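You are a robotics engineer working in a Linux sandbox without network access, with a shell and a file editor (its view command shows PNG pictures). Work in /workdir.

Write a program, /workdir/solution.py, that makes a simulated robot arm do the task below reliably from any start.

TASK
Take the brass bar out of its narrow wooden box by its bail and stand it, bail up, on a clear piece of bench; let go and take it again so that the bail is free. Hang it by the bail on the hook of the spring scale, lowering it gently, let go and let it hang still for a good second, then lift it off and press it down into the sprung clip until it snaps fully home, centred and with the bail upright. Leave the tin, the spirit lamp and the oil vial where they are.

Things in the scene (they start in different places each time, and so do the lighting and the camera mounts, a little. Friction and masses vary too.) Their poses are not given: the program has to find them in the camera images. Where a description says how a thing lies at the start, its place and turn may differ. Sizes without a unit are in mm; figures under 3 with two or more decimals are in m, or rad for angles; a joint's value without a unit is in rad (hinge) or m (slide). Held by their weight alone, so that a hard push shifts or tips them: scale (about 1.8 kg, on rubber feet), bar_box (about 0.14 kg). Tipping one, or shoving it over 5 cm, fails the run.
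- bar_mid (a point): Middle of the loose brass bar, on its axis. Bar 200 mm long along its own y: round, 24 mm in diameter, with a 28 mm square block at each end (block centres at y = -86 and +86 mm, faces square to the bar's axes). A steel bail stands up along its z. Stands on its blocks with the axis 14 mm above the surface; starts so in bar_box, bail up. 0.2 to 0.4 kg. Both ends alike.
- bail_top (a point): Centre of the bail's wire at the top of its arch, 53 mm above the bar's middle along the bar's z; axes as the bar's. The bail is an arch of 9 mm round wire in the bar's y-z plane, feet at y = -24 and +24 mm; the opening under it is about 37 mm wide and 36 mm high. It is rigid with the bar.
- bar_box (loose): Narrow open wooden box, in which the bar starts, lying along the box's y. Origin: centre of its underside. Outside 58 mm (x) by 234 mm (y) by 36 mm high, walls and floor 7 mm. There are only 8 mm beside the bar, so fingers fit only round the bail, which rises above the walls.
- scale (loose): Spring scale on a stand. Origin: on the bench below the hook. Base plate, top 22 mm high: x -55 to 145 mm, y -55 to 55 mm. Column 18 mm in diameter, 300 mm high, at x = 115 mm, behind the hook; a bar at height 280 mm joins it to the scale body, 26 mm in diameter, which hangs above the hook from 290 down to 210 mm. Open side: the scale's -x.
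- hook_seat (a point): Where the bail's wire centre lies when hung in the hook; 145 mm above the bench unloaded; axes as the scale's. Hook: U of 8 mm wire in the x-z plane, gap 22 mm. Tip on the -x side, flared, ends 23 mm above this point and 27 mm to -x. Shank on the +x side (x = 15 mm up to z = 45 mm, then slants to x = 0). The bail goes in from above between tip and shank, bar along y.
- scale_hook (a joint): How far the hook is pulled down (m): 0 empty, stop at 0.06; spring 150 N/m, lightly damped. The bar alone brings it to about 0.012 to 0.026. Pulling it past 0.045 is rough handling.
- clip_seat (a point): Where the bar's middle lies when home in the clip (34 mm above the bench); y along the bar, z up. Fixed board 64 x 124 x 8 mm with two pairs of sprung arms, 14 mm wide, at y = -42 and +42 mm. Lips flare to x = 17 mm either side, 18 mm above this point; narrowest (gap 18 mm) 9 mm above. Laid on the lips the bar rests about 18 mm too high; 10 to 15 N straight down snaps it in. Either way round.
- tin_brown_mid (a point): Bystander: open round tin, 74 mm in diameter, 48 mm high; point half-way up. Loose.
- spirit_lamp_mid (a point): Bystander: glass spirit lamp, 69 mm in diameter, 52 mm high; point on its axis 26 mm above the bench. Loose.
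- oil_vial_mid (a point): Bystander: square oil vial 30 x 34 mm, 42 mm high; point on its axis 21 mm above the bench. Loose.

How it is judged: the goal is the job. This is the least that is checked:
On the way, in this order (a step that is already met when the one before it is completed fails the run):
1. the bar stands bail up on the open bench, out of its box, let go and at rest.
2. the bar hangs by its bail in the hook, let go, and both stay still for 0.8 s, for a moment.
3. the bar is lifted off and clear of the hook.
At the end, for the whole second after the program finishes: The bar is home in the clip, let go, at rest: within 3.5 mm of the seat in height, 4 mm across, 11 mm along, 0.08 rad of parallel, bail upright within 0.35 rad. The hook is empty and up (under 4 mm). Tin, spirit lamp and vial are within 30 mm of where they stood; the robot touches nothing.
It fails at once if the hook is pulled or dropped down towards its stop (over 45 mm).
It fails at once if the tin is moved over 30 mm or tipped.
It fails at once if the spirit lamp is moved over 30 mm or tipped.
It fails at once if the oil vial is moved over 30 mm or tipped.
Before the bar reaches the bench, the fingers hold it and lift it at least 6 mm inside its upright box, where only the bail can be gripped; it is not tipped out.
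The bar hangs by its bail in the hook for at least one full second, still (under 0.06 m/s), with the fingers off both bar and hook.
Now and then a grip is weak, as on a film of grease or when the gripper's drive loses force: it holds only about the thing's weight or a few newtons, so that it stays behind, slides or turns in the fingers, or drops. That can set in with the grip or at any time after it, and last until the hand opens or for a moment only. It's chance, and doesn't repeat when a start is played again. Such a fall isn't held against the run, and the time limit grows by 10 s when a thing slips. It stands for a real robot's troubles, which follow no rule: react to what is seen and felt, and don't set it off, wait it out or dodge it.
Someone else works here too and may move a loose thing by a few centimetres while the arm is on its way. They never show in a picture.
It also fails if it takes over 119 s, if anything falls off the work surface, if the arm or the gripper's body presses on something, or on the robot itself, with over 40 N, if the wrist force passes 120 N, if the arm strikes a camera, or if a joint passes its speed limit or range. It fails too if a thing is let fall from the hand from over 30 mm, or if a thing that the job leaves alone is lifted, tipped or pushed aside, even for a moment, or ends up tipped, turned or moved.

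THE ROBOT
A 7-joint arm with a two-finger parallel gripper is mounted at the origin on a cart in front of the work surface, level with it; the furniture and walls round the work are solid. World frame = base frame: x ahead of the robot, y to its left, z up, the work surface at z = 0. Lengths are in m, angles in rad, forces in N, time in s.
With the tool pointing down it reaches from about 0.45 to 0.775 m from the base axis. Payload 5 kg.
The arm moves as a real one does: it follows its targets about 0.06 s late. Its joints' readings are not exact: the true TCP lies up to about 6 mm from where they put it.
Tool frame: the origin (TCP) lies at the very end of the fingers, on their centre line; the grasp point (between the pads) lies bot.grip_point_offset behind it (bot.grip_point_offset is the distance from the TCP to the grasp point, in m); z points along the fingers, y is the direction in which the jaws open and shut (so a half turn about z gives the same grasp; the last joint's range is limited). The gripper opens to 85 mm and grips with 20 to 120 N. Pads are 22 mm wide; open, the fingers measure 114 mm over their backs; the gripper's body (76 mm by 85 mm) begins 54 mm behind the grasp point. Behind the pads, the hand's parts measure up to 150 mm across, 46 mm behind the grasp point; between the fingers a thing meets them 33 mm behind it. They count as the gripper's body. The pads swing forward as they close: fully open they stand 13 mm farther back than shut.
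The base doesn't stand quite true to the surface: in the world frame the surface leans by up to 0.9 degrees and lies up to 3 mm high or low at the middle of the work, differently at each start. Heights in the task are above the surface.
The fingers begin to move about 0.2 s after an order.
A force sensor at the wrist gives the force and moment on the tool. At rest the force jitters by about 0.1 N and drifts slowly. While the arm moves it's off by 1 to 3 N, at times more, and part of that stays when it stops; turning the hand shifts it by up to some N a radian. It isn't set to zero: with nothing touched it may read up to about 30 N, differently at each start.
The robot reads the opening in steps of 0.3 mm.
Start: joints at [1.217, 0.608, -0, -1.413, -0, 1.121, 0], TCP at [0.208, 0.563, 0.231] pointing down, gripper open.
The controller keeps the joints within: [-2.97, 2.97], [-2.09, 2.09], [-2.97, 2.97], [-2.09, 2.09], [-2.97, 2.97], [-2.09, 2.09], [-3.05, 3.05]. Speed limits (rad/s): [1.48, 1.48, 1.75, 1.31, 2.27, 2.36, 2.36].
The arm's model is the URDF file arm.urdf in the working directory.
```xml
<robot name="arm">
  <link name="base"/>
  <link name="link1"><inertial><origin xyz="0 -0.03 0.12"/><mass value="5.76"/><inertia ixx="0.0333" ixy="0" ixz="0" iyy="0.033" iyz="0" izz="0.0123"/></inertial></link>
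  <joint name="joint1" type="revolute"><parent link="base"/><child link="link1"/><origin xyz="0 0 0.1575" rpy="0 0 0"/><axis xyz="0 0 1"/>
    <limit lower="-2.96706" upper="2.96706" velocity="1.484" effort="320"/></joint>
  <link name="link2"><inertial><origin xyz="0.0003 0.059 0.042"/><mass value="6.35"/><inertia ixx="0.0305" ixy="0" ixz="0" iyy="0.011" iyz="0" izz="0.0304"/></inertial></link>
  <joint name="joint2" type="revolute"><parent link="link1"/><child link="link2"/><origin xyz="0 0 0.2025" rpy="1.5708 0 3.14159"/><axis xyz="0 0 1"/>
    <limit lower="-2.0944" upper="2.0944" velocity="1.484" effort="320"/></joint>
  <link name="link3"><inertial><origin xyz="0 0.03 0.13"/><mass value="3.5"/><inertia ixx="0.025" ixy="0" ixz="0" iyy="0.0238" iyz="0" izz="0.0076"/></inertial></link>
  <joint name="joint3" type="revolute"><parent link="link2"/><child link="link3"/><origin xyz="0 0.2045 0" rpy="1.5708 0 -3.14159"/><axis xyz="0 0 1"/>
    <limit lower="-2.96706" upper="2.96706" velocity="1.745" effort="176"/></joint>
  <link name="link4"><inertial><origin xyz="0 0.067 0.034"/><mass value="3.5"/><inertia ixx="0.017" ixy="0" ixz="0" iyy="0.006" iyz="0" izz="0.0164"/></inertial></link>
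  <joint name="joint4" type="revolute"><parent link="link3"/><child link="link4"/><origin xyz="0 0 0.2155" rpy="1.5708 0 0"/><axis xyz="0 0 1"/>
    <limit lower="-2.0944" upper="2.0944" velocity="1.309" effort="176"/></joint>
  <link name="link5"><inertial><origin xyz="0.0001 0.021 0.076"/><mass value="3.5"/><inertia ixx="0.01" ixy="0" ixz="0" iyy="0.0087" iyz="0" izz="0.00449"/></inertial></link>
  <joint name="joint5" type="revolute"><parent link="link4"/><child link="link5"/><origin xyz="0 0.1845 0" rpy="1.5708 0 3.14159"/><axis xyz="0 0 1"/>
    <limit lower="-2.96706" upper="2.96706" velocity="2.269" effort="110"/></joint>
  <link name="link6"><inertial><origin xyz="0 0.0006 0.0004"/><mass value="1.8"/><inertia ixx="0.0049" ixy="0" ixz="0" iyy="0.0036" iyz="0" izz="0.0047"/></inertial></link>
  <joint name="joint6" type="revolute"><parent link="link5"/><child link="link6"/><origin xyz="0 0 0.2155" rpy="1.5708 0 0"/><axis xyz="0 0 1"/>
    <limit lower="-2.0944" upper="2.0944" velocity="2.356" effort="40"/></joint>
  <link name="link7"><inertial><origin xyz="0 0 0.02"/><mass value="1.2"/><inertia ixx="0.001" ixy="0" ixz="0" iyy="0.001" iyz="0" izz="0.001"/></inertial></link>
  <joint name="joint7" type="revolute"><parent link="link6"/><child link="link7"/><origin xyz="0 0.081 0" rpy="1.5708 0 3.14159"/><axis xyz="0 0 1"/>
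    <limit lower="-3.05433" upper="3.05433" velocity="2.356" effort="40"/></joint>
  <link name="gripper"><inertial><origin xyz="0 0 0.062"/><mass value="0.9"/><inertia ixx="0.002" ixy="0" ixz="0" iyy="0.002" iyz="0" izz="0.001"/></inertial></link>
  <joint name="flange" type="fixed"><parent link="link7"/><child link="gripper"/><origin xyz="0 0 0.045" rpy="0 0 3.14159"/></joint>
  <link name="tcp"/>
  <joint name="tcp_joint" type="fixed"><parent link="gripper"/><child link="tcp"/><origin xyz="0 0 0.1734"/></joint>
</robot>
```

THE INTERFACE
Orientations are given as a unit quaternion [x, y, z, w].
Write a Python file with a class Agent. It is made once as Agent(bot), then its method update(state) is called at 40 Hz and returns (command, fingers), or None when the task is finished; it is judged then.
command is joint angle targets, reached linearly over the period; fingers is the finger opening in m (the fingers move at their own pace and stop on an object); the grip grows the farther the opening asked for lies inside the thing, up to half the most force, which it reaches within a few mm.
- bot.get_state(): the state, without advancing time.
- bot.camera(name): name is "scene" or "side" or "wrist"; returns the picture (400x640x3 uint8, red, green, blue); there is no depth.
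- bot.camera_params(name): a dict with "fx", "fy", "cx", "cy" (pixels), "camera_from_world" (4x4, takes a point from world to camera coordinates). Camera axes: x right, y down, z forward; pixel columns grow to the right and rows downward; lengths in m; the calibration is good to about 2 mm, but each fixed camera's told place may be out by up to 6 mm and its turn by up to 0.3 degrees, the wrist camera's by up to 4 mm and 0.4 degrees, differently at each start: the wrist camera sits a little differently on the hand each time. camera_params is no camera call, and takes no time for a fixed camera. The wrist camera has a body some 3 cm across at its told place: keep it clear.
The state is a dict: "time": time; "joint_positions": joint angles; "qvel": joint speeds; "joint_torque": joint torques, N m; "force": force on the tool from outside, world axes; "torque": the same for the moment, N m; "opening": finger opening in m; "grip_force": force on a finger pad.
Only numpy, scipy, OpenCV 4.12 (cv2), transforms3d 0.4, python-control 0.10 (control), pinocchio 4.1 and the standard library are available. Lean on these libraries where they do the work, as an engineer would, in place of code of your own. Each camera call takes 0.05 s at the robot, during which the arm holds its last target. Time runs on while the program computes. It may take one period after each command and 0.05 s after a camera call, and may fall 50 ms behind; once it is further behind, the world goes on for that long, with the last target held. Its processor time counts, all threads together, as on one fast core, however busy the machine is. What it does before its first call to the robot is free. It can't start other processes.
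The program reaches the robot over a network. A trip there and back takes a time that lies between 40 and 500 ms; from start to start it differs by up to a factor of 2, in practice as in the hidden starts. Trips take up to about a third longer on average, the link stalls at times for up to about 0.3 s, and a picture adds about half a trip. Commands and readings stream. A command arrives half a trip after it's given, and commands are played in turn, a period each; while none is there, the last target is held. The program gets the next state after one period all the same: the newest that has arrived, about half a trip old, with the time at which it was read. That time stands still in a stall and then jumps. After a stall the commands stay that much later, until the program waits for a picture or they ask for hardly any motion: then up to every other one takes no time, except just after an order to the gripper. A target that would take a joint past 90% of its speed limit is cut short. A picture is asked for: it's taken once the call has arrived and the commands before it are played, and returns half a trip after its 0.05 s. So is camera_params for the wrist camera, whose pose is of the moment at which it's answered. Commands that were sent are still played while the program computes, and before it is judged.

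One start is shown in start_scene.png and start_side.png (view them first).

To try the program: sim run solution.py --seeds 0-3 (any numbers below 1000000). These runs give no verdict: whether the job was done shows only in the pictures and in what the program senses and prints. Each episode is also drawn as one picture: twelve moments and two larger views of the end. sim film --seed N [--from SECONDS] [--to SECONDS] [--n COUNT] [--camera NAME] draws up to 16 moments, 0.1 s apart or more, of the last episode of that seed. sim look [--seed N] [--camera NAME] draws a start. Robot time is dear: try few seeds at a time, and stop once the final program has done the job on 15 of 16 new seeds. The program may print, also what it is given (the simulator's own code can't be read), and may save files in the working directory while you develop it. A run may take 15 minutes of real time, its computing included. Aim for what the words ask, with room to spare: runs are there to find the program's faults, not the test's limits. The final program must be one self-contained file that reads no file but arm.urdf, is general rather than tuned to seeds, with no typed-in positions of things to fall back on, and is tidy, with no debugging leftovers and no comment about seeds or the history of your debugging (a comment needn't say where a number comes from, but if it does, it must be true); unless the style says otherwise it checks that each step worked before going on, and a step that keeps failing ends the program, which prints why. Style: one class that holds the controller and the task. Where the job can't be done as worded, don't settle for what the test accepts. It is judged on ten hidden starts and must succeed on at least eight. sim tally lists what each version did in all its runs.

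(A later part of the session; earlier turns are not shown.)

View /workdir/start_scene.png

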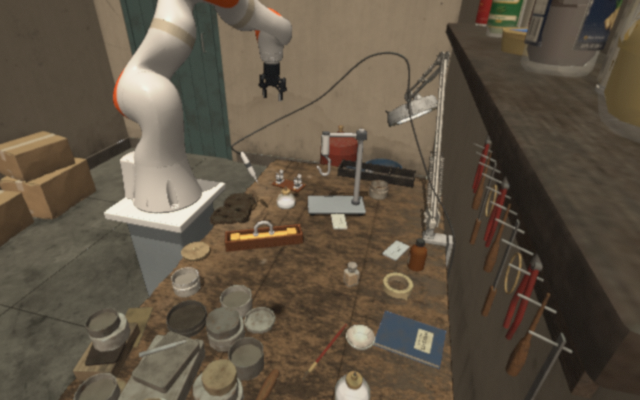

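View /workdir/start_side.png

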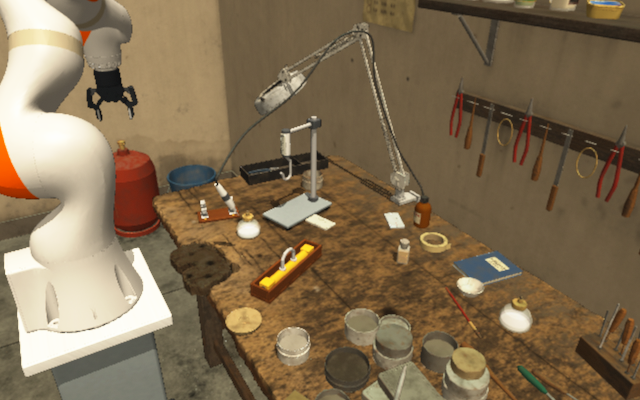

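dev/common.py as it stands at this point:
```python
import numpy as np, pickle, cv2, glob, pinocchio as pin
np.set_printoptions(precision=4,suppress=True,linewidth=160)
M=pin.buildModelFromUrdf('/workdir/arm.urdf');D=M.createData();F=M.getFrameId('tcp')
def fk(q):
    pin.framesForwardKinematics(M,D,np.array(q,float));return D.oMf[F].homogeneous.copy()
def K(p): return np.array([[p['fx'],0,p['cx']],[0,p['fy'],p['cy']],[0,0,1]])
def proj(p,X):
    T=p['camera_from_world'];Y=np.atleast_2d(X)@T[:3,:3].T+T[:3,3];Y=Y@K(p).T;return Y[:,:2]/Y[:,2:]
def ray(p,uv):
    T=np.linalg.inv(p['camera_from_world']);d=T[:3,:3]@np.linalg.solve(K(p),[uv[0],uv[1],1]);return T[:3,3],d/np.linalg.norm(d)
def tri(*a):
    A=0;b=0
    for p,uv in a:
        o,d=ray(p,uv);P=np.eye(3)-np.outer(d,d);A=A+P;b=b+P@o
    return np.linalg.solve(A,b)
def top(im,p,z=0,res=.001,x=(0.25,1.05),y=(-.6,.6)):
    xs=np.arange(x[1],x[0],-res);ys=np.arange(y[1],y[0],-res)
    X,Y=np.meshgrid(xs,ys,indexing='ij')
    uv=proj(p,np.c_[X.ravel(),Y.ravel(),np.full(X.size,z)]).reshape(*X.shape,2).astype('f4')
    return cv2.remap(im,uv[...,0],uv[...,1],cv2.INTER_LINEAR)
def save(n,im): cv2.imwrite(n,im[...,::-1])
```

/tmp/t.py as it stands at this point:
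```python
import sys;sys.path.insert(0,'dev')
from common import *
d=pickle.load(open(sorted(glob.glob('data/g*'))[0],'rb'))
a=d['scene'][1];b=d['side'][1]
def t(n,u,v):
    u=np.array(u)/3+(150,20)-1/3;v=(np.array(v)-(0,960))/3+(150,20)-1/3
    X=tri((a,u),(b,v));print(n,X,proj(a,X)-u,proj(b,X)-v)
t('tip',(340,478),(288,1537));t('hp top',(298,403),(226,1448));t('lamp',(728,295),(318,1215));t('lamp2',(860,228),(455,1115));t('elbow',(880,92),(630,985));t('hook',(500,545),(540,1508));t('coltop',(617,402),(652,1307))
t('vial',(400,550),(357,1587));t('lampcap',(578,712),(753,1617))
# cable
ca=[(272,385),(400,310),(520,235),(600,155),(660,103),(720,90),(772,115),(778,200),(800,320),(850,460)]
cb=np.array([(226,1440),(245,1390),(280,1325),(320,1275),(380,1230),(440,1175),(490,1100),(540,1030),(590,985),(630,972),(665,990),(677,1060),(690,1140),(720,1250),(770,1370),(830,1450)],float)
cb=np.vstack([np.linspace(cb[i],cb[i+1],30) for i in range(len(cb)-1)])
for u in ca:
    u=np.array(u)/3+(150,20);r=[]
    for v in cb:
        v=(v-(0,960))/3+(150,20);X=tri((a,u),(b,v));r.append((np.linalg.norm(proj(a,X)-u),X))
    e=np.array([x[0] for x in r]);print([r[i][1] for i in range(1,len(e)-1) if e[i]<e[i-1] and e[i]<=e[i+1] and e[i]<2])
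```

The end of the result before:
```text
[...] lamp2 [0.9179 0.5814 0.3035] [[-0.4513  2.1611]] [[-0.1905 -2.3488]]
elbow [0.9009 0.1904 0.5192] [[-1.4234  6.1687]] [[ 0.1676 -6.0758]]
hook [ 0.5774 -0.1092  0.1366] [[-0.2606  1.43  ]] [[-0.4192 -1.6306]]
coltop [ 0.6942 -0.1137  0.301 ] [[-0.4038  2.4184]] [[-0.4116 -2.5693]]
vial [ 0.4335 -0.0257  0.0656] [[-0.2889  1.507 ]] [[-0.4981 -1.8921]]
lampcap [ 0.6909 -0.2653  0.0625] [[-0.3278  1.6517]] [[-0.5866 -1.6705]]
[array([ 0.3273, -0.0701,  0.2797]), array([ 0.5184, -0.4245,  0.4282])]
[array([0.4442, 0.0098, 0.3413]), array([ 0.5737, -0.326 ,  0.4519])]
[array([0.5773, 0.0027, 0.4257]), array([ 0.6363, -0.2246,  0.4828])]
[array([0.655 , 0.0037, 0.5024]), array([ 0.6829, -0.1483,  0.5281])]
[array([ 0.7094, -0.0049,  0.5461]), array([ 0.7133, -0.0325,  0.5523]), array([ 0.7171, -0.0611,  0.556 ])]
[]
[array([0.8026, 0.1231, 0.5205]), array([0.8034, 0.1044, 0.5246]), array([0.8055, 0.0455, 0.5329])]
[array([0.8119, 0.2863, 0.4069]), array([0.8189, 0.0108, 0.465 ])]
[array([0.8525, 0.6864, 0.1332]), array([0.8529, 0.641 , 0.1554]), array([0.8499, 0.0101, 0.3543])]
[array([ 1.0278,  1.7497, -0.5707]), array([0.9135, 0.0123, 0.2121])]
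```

```bash
cd /workdir; cat > dev/survey.py <<'E'
import numpy as np, pickle, time, os, pinocchio as pin
from scipy.spatial.transform import Rotation as Rot
VMAX=np.array([1.48, 1.48, 1.75, 1.31, 2.27, 2.36, 2.36])
def pose(p,yaw,tilt=0):
    T=np.eye(4);T[:3,:3]=(Rot.from_euler('z',yaw)*Rot.from_euler('y',-tilt)*Rot.from_euler('x',np.pi)).as_matrix();T[:3,3]=p;return T
class Agent:
    def __init__(s,bot):
        s.M=pin.buildModelFromUrdf('arm.urdf');s.D=s.M.createData();s.F=s.M.getFrameId('tcp')
        s.bot=bot;s.st=bot.get_state();s.q=s.st['joint_positions'].copy();s.g=0.085;s.shots=[];s.log=[]
        s.gen=s.task()
    def fk(s,q):
        pin.framesForwardKinematics(s.M,s.D,q);return s.D.oMf[s.F].homogeneous.copy()
    def ik(s,T,q):
        q=q.copy()
        for i in range(200):
            C=s.fk(q);e=np.r_[T[:3,3]-C[:3,3],pin.log3(T[:3,:3]@C[:3,:3].T)]
            J=pin.computeFrameJacobian(s.M,s.D,q,s.F,pin.LOCAL_WORLD_ALIGNED)
            Ji=J.T@np.linalg.inv(J@J.T+1e-4*np.eye(6));n=np.zeros(7);n[2]=-q[2]
            d=Ji@e+(np.eye(7)-np.linalg.pinv(J)@J)@n*.3;q+=d*min(1,.2/abs(d).max())
        print(np.round(q,2),np.round(np.linalg.norm(e),4));return q
    def go(s,T,sp=.6):
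        q0=s.q;q1=s.ik(T,q0);n=int(max(.8,1.875*(abs(q1-q0)/VMAX).max()/sp)*40)
        for u in np.arange(1,n+1)/n:
            s.q=q0+(q1-q0)*u**3*(10-15*u+6*u*u);yield
        for i in range(4):yield
    def shot(s,name,c='wrist'):
        im=s.bot.camera(c);st=s.bot.get_state();p=s.bot.camera_params(c)
        s.shots.append(dict(name=name,im=im,p=p,q=s.q.copy(),st=st))
    def task(s):
        s.shot('start');s.shot('scene','scene');s.shot('side','side')
        for az in (.55,.2,-.15,-.5):
            yield from s.go(pose([.5*np.cos(az),.5*np.sin(az),.39],az,.3),.5);s.shot('sv')
        yield from s.extra()
    def extra(s):
        yield from s.go(pose([.5,-.24,.17],0.3,.2));s.shot('clip')
        s.g=0.04
        for i in range(40):yield
        s.shot('clip')
        s.g=0.0
        for i in range(40):yield
        s.shot('clip');s.g=.085
        yield from s.go(pose([.42,-.2,.3],0,.5));
        yield from s.go(pose([.48,-.2,.2],1.2,.6));s.shot('hook')
        yield from s.go(pose([.42,-.1,.3],0,.5));s.shot('hook')
        yield from s.go(pose([.47,.3,.3],0,.2));
        yield from s.go(pose([.47,.3,.15],0,.0));s.shot('box')
    def update(s,st):
        s.st=st;s.log.append((st,s.q.copy()))
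        try: next(s.gen)
        except StopIteration:
            n=f'data/s{int(time.time()*1000)%10000000}.pkl';print(n);pickle.dump((s.shots,s.log),open(n,'wb'));return None
        return s.q,s.g
E
sim run dev/survey.py --seeds 0
```

```text
seed 0: ran (25.03 s)
  peaks (forces smoothed over 0.04 s; joint_speed as a share of its limit): {'wrist_N': 10.12, 'joint_speed': 0.61}
  printed:
    [ 0.55  0.06 -0.   -1.77 -0.    1.01  0.  ] 0.0
    [ 0.2   0.06 -0.   -1.77 -0.    1.01  0.  ] 0.0
    [-0.15  0.06 -0.   -1.77 -0.    1.01  0.  ] 0.0
    [-0.5   0.06 -0.   -1.77 -0.    1.01  0.  ] 0.0
    [-0.53  0.52  0.   -1.76  0.22  0.74 -0.98] 0.0
    [-0.63  0.01  0.   -2.13  0.49  0.64 -0.97] 0.0
    [-0.71  0.62  0.   -1.65  0.62  1.18 -2.24] 0.0
    [-0.35 -0.1   0.   -2.24  0.32  0.55 -0.58] 0.0
    [ 0.63  0.35  0.   -1.64 -0.14  1.    0.7 ] 0.0
    [ 0.57  0.63  0.   -1.62 -0.    0.89  0.57] 0.0
    data/s7339582.pkl
seed 0 drawn, picture: /workdir/pics/film_3_0.png
1 run
```

```bash
cd /workdir; cat > /tmp/t.py <<'E'
import sys;sys.path.insert(0,'dev')
from common import *
S,L=pickle.load(open(sorted(glob.glob('data/s*'))[0],'rb'))
I=[s['im'] for s in S if s['name'] not in('scene','side')]
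I+= [I[0]*0]*(-len(I)%3)
save('/tmp/a.png',np.vstack([np.hstack(I[i:i+3]) for i in range(0,len(I),3)]))
for s in S:
    if s['name'] in('scene','side'):continue
    print(s['name'],s['st']['time'],(s['st']['joint_positions']-s['q'])*1000,(np.linalg.inv(fk(s['q']))@np.linalg.inv(s['p']['camera_from_world']))[:3,3],s['st']['opening'],s['st']['force'],s['st']['torque'])
for st,q in L[::12]:print(round(st['time'],2),fk(st['joint_positions'])[:3,3],st['force'],st['opening'],st['grip_force'])
E
python /tmp/t.py
```

View /tmp/a.png

View /workdir/pics/film_3_0.png

```text
start 0.275 [ 0.0173 -0.0033 -0.0165 -0.0105 -0.0047  0.0345 -0.0273] [ 0.0812  0.0115 -0.1435] 0.085424 [  4.8837   9.4837 -15.7595] [ 0.2337 -0.2841 -0.099 ]
sv 3.4 [-0.0065  0.0072  0.0043 -0.0194 -0.0077  0.0101  0.0006] [ 0.0812  0.0115 -0.1435] 0.08486199999999999 [  9.4993   6.8808 -13.5669] [-0.1393  0.0478 -0.0869]
sv 4.9917 [-0.0136 -0.0001  0.0164 -0.0006  0.002  -0.0153  0.0039] [ 0.0812  0.0115 -0.1435] 0.08486199999999999 [ 10.9686   4.3144 -13.3273] [-0.0751  0.0948 -0.0733]
sv 6.5583 [-0.0039 -0.0187  0.0284 -0.0194 -0.0009 -0.0073 -0.0003] [ 0.0812  0.0115 -0.1435] 0.08486199999999999 [ 11.4144   1.6609 -13.5583] [ 0.0114  0.1298 -0.0515]
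sv 8.1417 [-0.025  -0.0014 -0.0053  0.0117  0.0012 -0.0117 -0.0138] [ 0.0812  0.0115 -0.1435] 0.08486199999999999 [ 11.1174  -1.0204 -13.1242] [ 0.0904  0.1141 -0.032 ]
clip 10.1333 [ 0.0069  0.0176  0.0068  0.0172 -0.0133 -0.0088  0.0094] [ 0.0812  0.0115 -0.1435] 0.08486199999999999 [ 10.7155   4.9339 -14.0038] [-0.0684 -0.0807 -0.0901]
clip 11.7333 [-0.0156 -0.0016 -0.0068  0.0054 -0.0067  0.0194  0.0092] [ 0.0812  0.0115 -0.1435] 0.039902 [ 10.7267   5.1647 -13.9383] [-0.0627 -0.0702 -0.0889]
clip 13.35 [-0.005  -0.0013  0.0011 -0.009   0.0096  0.0058 -0.0169] [ 0.0812  0.0115 -0.1435] 0.0 [ 10.6259   5.1001 -13.7549] [-0.0667 -0.0634 -0.094 ]
hook 16.8667 [0.0055 0.0082 0.0004 0.0108 0.0006 0.0028 0.001 ] [ 0.0812  0.0115 -0.1435] 0.08486199999999999 [  4.633    8.7226 -11.0723] [-0.6226  0.0869 -0.12  ]
hook 19.7583 [ -0.6241   1.2936   0.0028 149.04     0.5524   1.1324  -3.04  ] [ 0.1506  0.0256 -0.1897] 0.08486199999999999 [ 10.3757   3.2756 -11.1202] [0.0353 0.6152 0.0003]
box 23.4167 [ 0.0059  0.004  -0.0108  0.0008  0.0096 -0.0057  0.0013] [ 0.0812  0.0115 -0.1435] 0.08486199999999999 [ 11.2236   3.0949 -15.6926] [-0.0417 -0.3589 -0.0898]
0.0 [0.2079 0.5628 0.2313] [  4.8514   9.4253 -15.7937] 0.085424 0.0
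1.53 [0.208  0.5628 0.2314] [  4.49     9.7684 -15.9964] 0.085424 0.0
1.83 [0.2266 0.5515 0.242 ] [  3.8895  11.0549 -16.5415] 0.08486199999999999 0.0
2.13 [0.2936 0.4996 0.2818] [  5.1088  10.5017 -14.2418] 0.08486199999999999 0.0
2.43 [0.3726 0.4016 0.3357] [  9.8102   8.6319 -16.2032] 0.08486199999999999 0.0
2.73 [0.4151 0.3061 0.3747] [ 10.7289   7.3723 -15.3867] 0.08486199999999999 0.0
3.67 [0.4263 0.2614 0.39  ] [  9.5698   6.8667 -13.667 ] 0.08486199999999999 0.0
3.97 [0.4266 0.2608 0.39  ] [  8.5571   8.0305 -13.7669] 0.08486199999999999 0.0
4.27 [0.4541 0.2092 0.39  ] [ 10.5256   5.6427 -12.3271] 0.08486199999999999 0.0
4.56 [0.4859 0.118  0.39  ] [ 13.1568   1.0184 -14.5592] 0.08486199999999999 0.0
5.45 [0.49   0.0993 0.39  ] [ 10.8086   4.6217 -13.4477] 0.08486199999999999 0.0
5.76 [0.4958 0.065  0.39  ] [ 11.4675   4.1513 -12.618 ] 0.08486199999999999 0.0
6.05 [ 0.4987 -0.0364  0.39  ] [ 11.7786   0.4641 -12.8834] 0.08486199999999999 0.0
6.94 [ 0.4944 -0.0747  0.39  ] [ 11.4029   1.8778 -13.4935] 0.08486199999999999 0.0
7.25 [ 0.492  -0.0893  0.39  ] [ 11.4085   4.6566 -14.4497] 0.08486199999999999 0.0
7.54 [ 0.4671 -0.1784  0.39  ] [ 11.9256   0.478  -13.8937] 0.08486199999999999 0.0
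8.47 [ 0.4388 -0.2397  0.39  ] [ 11.0097  -1.019  -13.2384] 0.08486199999999999 0.0
8.77 [ 0.4396 -0.2398  0.3886] [ 11.5287  -0.7996 -12.6051] 0.08486199999999999 0.0
9.07 [ 0.4595 -0.2414  0.3465] [ 10.4906  -0.7327 -11.3086] 0.08486199999999999 0.0
9.37 [ 0.4876 -0.2421  0.2579] [ 11.6249   2.6639 -14.0073] 0.08486199999999999 0.0
9.68 [ 0.4985 -0.2404  0.1854] [ 11.216    4.0966 -10.0536] 0.08486199999999999 0.0
10.57 [ 0.5  -0.24  0.17] [ 10.4599   4.924  -13.9462] 0.08486199999999999 0.0
10.88 [ 0.5  -0.24  0.17] [ 10.6955   5.1242 -13.8638] 0.071655 0.0
11.16 [ 0.5  -0.24  0.17] [ 10.395    5.0843 -13.8078] 0.039902 0.0
12.07 [ 0.5  -0.24  0.17] [ 10.562    5.296  -13.8449] 0.039902 0.0
12.38 [ 0.5  -0.24  0.17] [ 10.5627   5.2429 -14.1454] 0.039902 0.0
12.68 [ 0.5  -0.24  0.17] [ 10.6127   5.1049 -13.9345] 0.000281 0.0
13.59 [ 0.5  -0.24  0.17] [ 10.5952   5.1198 -13.9595] 0.0 0.0
13.89 [ 0.4999 -0.2399  0.1703] [ 11.2034   4.8083 -14.7851] 0.0 0.0
14.2 [ 0.4847 -0.2327  0.2055] [ 11.7492   4.6551 -14.2452] 0.029505 0.0
14.48 [ 0.4463 -0.2138  0.2696] [  9.2776   4.7239 -10.385 ] 0.071093 0.0
14.79 [ 0.4346 -0.2104  0.3157] [10.4118  2.8176 -9.6917] 0.08486199999999999 0.0
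15.09 [ 0.4349 -0.2107  0.3177] [ 10.2798   3.2807 -11.1038] 0.08486199999999999 0.0
15.38 [ 0.4273 -0.2007  0.293 ] [  7.8229   4.9151 -14.3666] 0.08486199999999999 0.0
15.7 [ 0.446  -0.2006  0.2666] [  9.794    5.8432 -11.6379] 0.08486199999999999 0.0
15.99 [ 0.4654 -0.2004  0.2343] [  7.1355   7.6458 -11.1096] 0.08486199999999999 0.0
16.29 [ 0.4769 -0.2001  0.2084] [  6.3998   6.9689 -11.658 ] 0.08486199999999999 0.0
17.19 [ 0.48 -0.2   0.2 ] [  4.6227   8.5757 -10.7981] 0.08486199999999999 0.0
17.5 [ 0.4799 -0.1997  0.2002] [  4.5571   8.4128 -11.2348] 0.08486199999999999 0.0
17.79 [ 0.4781 -0.1936  0.2057] [  4.1896   9.502  -10.0543] 0.08486199999999999 0.0
18.08 [ 0.4719 -0.1773  0.2208] [  7.3157   8.638  -12.5169] 0.08486199999999999 0.0
18.39 [ 0.4588 -0.1522  0.2456] [  9.3396   8.1532 -10.8981] 0.08486199999999999 0.0
18.69 [ 0.4423 -0.128   0.271 ] [  9.9948   6.1889 -13.0122] 0.08486199999999999 0.0
18.99 [ 0.4614 -0.1249  0.3216] [ 10.5932   2.9196 -12.3531] 0.08486199999999999 0.0
19.29 [ 0.4769 -0.1235  0.3608] [  9.5666   3.1093 -11.0534] 0.08486199999999999 0.0
20.2 [ 0.4815 -0.1224  0.3746] [ 10.4741   3.053  -10.7425] 0.08486199999999999 0.0
20.5 [ 0.4818 -0.1192  0.3732] [  9.7311   2.0511 -10.7576] 0.08486199999999999 0.0
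20.79 [ 0.4792 -0.0786  0.3469] [  9.6949  -0.6653 -10.139 ] 0.08486199999999999 0.0
21.1 [0.4732 0.0234 0.3031] [ 13.3387   2.1616 -12.1004] 0.08486199999999999 0.0
21.4 [0.4901 0.1326 0.3027] [ 11.9315   5.1675 -14.0723] 0.08486199999999999 0.0
21.71 [0.4843 0.2345 0.3011] [ 11.0565   3.3563 -14.6078] 0.08486199999999999 0.0
22.0 [0.473  0.2888 0.3002] [ 10.6734   4.6867 -13.2416] 0.08486199999999999 0.0
22.3 [0.47   0.3001 0.3   ] [ 11.3682   3.0813 -14.1787] 0.08486199999999999 0.0
22.6 [0.4713 0.3012 0.2859] [  8.833    3.1717 -10.3325] 0.08486199999999999 0.0
22.9 [0.4728 0.3024 0.1935] [ 11.6132   4.6131 -16.3101] 0.08486199999999999 0.0
```

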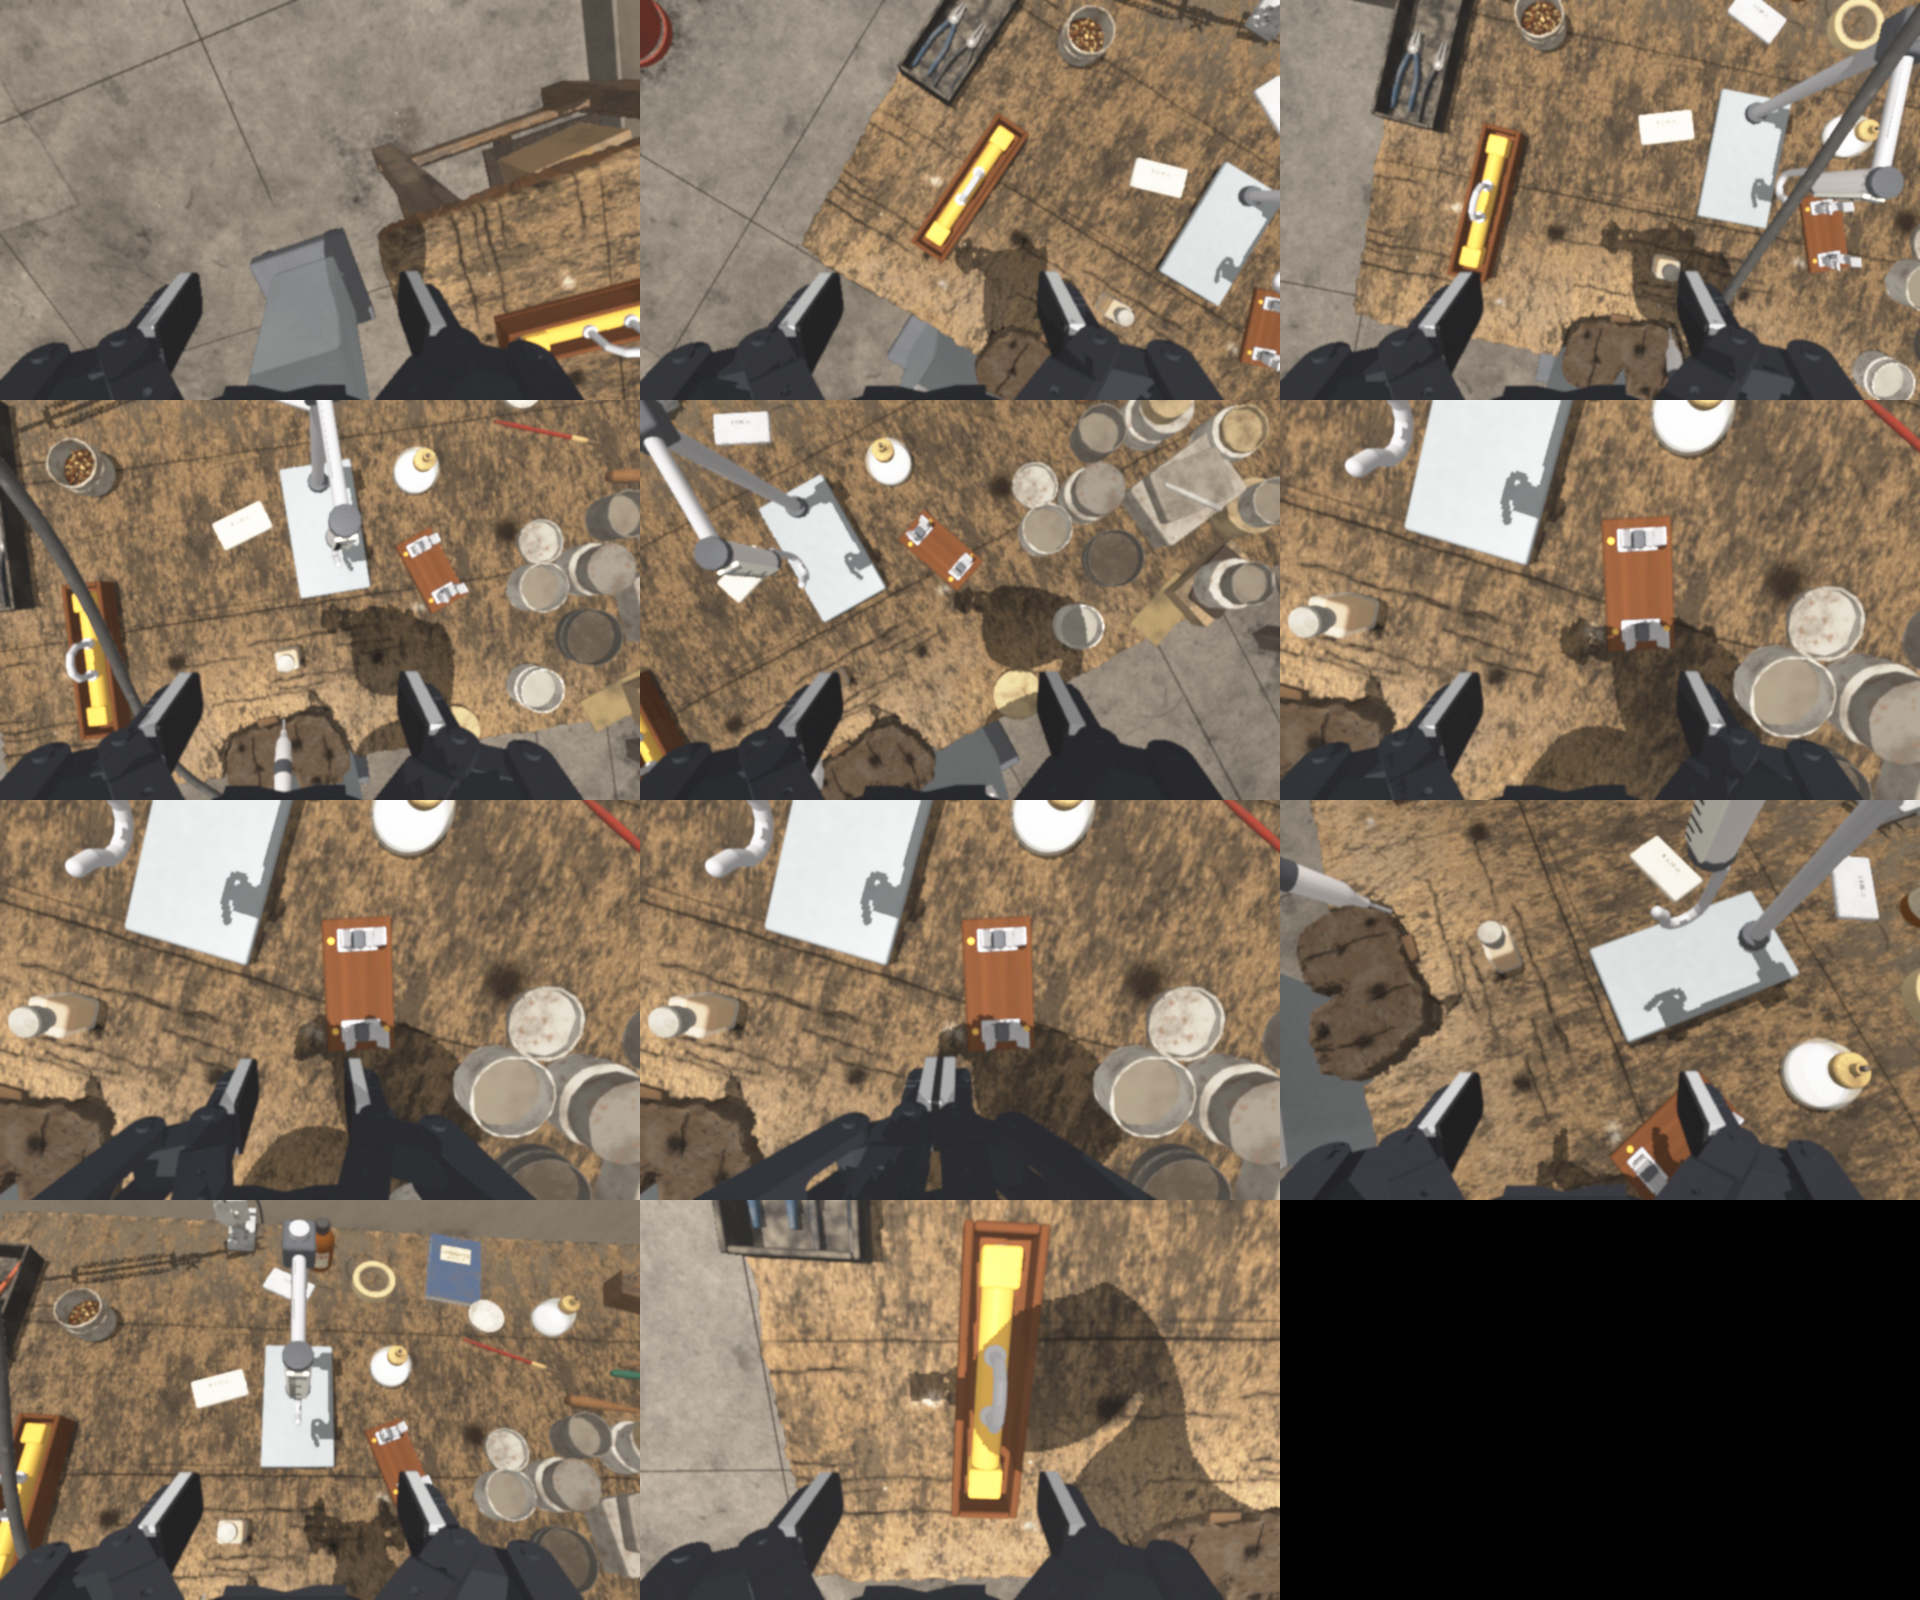

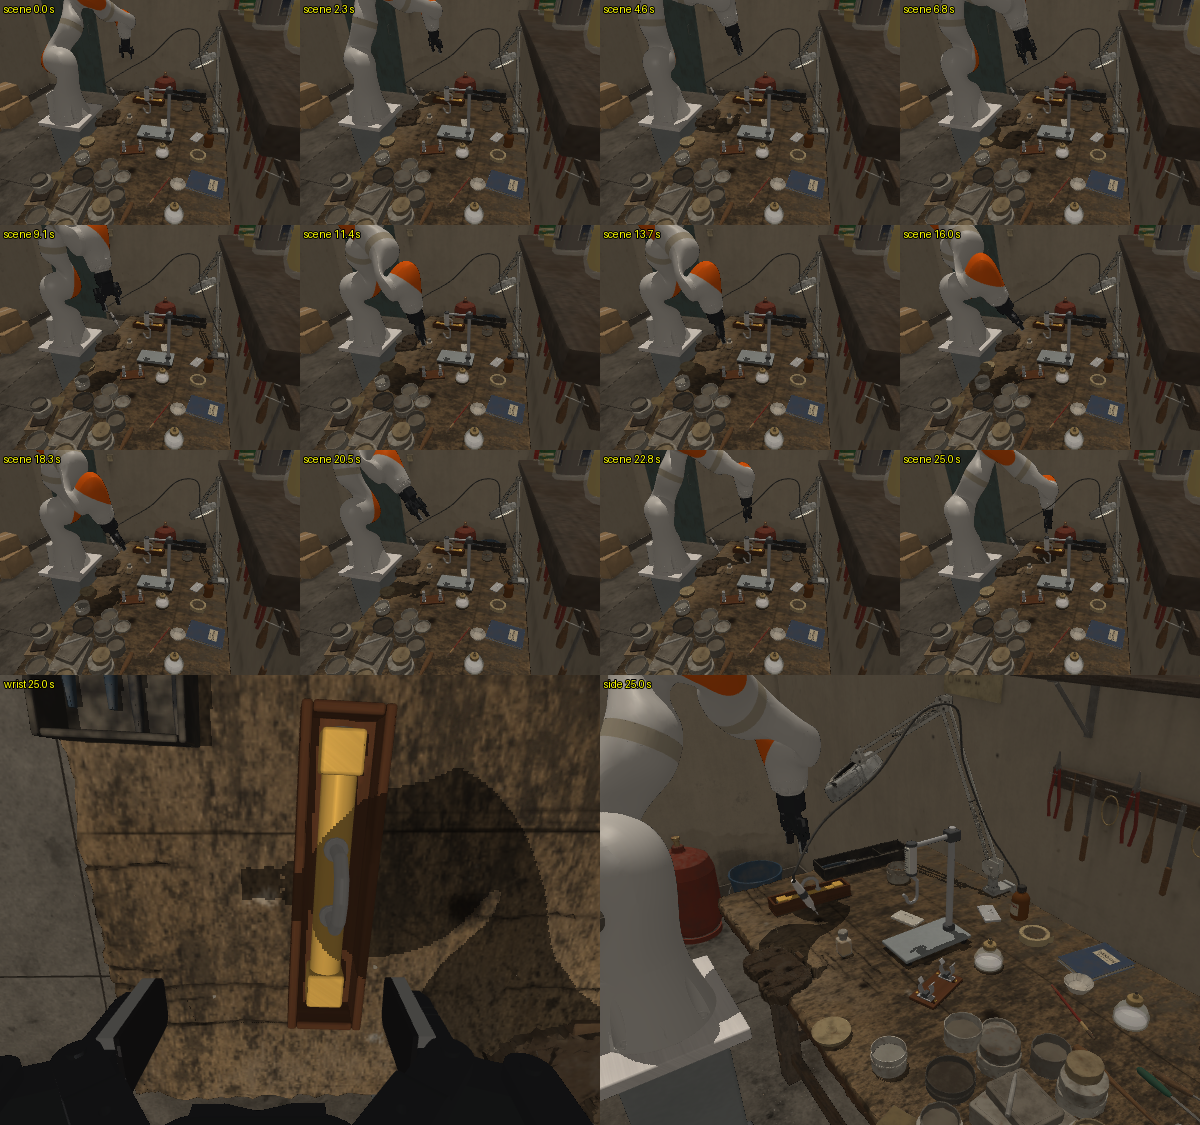

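```bash
cd /workdir; cat > /tmp/t.py <<'E'
import sys;sys.path.insert(0,'dev')
from common import *
S,L=pickle.load(open(sorted(glob.glob('data/s*'))[0],'rb'))
I=[s['im'] for s in S if s['name'] not in('scene','side')]
def z(im,x,y,w,h,f): return cv2.resize(im[y:y+h,x:x+w],None,fx=f,fy=f,interpolation=cv2.INTER_CUBIC)
save('/tmp/a.png',np.vstack([np.hstack([z(I[5],280,100,160,160,4),z(I[8],330,20,160,160,4),z(I[10],290,110,160,160,4)]),np.hstack([z(I[0],100,240,160,160,4),z(I[0],360,240,160,160,4),z(I[7],220,230,160,160,4)])]))
o=[]
for k in (3,5,10):
    f=cv2.GaussianBlur(I[k].astype('f4'),(0,0),.7)+4
    l=np.log(f);a=l[...,0]-l[...,1];b=l[...,1]-l[...,2]
    o.append(np.hstack([cv2.applyColorMap(np.clip((x+.1)*s,0,255).astype('u1'),cv2.COLORMAP_TURBO) for x,s in((a,320),(b,200))]+[I[k][...,::-1]]))
cv2.imwrite('/tmp/b.png',np.vstack(o))
for n,k,x,y in [('brass',10,360,70),('brass sh',10,345,190),('brass rod',10,355,100),('box',10,395,80),('bench',10,220,200),('benchsh',10,450,180),('bail',10,358,190),('clip',5,360,180),('clipsh',5,372,222),('plate',5,190,80),('platesh',5,238,95),('floor',10,50,100),('finger',10,100,360),('cap',3,425,58)]:
    c=I[k][y-2:y+3,x-2:x+3].reshape(-1,3).mean(0);l=np.log(c+4);print(n,c,l[0]-l[1],l[1]-l[2])
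E
python /tmp/t.py
```

View /tmp/a.png

View /tmp/b.png

```text
brass [255.   254.48 148.76] 0.0020097401832943618 0.525950259158928
brass sh [205.64 161.84  77.32] 0.2343683058064414 0.7126314793673778
brass rod [255.   254.8  153.36] 0.0007724990727915326 0.4975193885459417
box [139.    88.72  58.92] 0.43326043122841096 0.3877201208414185
bench [164.6  135.08 100.8 ] 0.1924797384280943 0.28299553525271914
benchsh [74.64 64.08 52.16] 0.14419699157379195 0.19247872454756365
bail [180.72 178.56 178.04] 0.011762278932474501 0.0028524429653247196
clip [165.08 103.28  64.32] 0.4549297367251661 0.4512396894931081
clipsh [172.76 170.52 169.8 ] 0.012753532007130808 0.0041341354241168915
plate [236.32 239.12 239.12] -0.011583780032768054 0.0
platesh [130.36 132.96 134.12] -0.019166147649339216 -0.008433960128360063
floor [184.32 172.84 158.52] 0.06289727455392402 0.08444429783851604
finger [50.68 51.56 55.8 ] -0.01596550603039404 -0.07354214307044327
cap [191.48 161.24 109.8 ] 0.1680591098733908 0.37295644083633306
```

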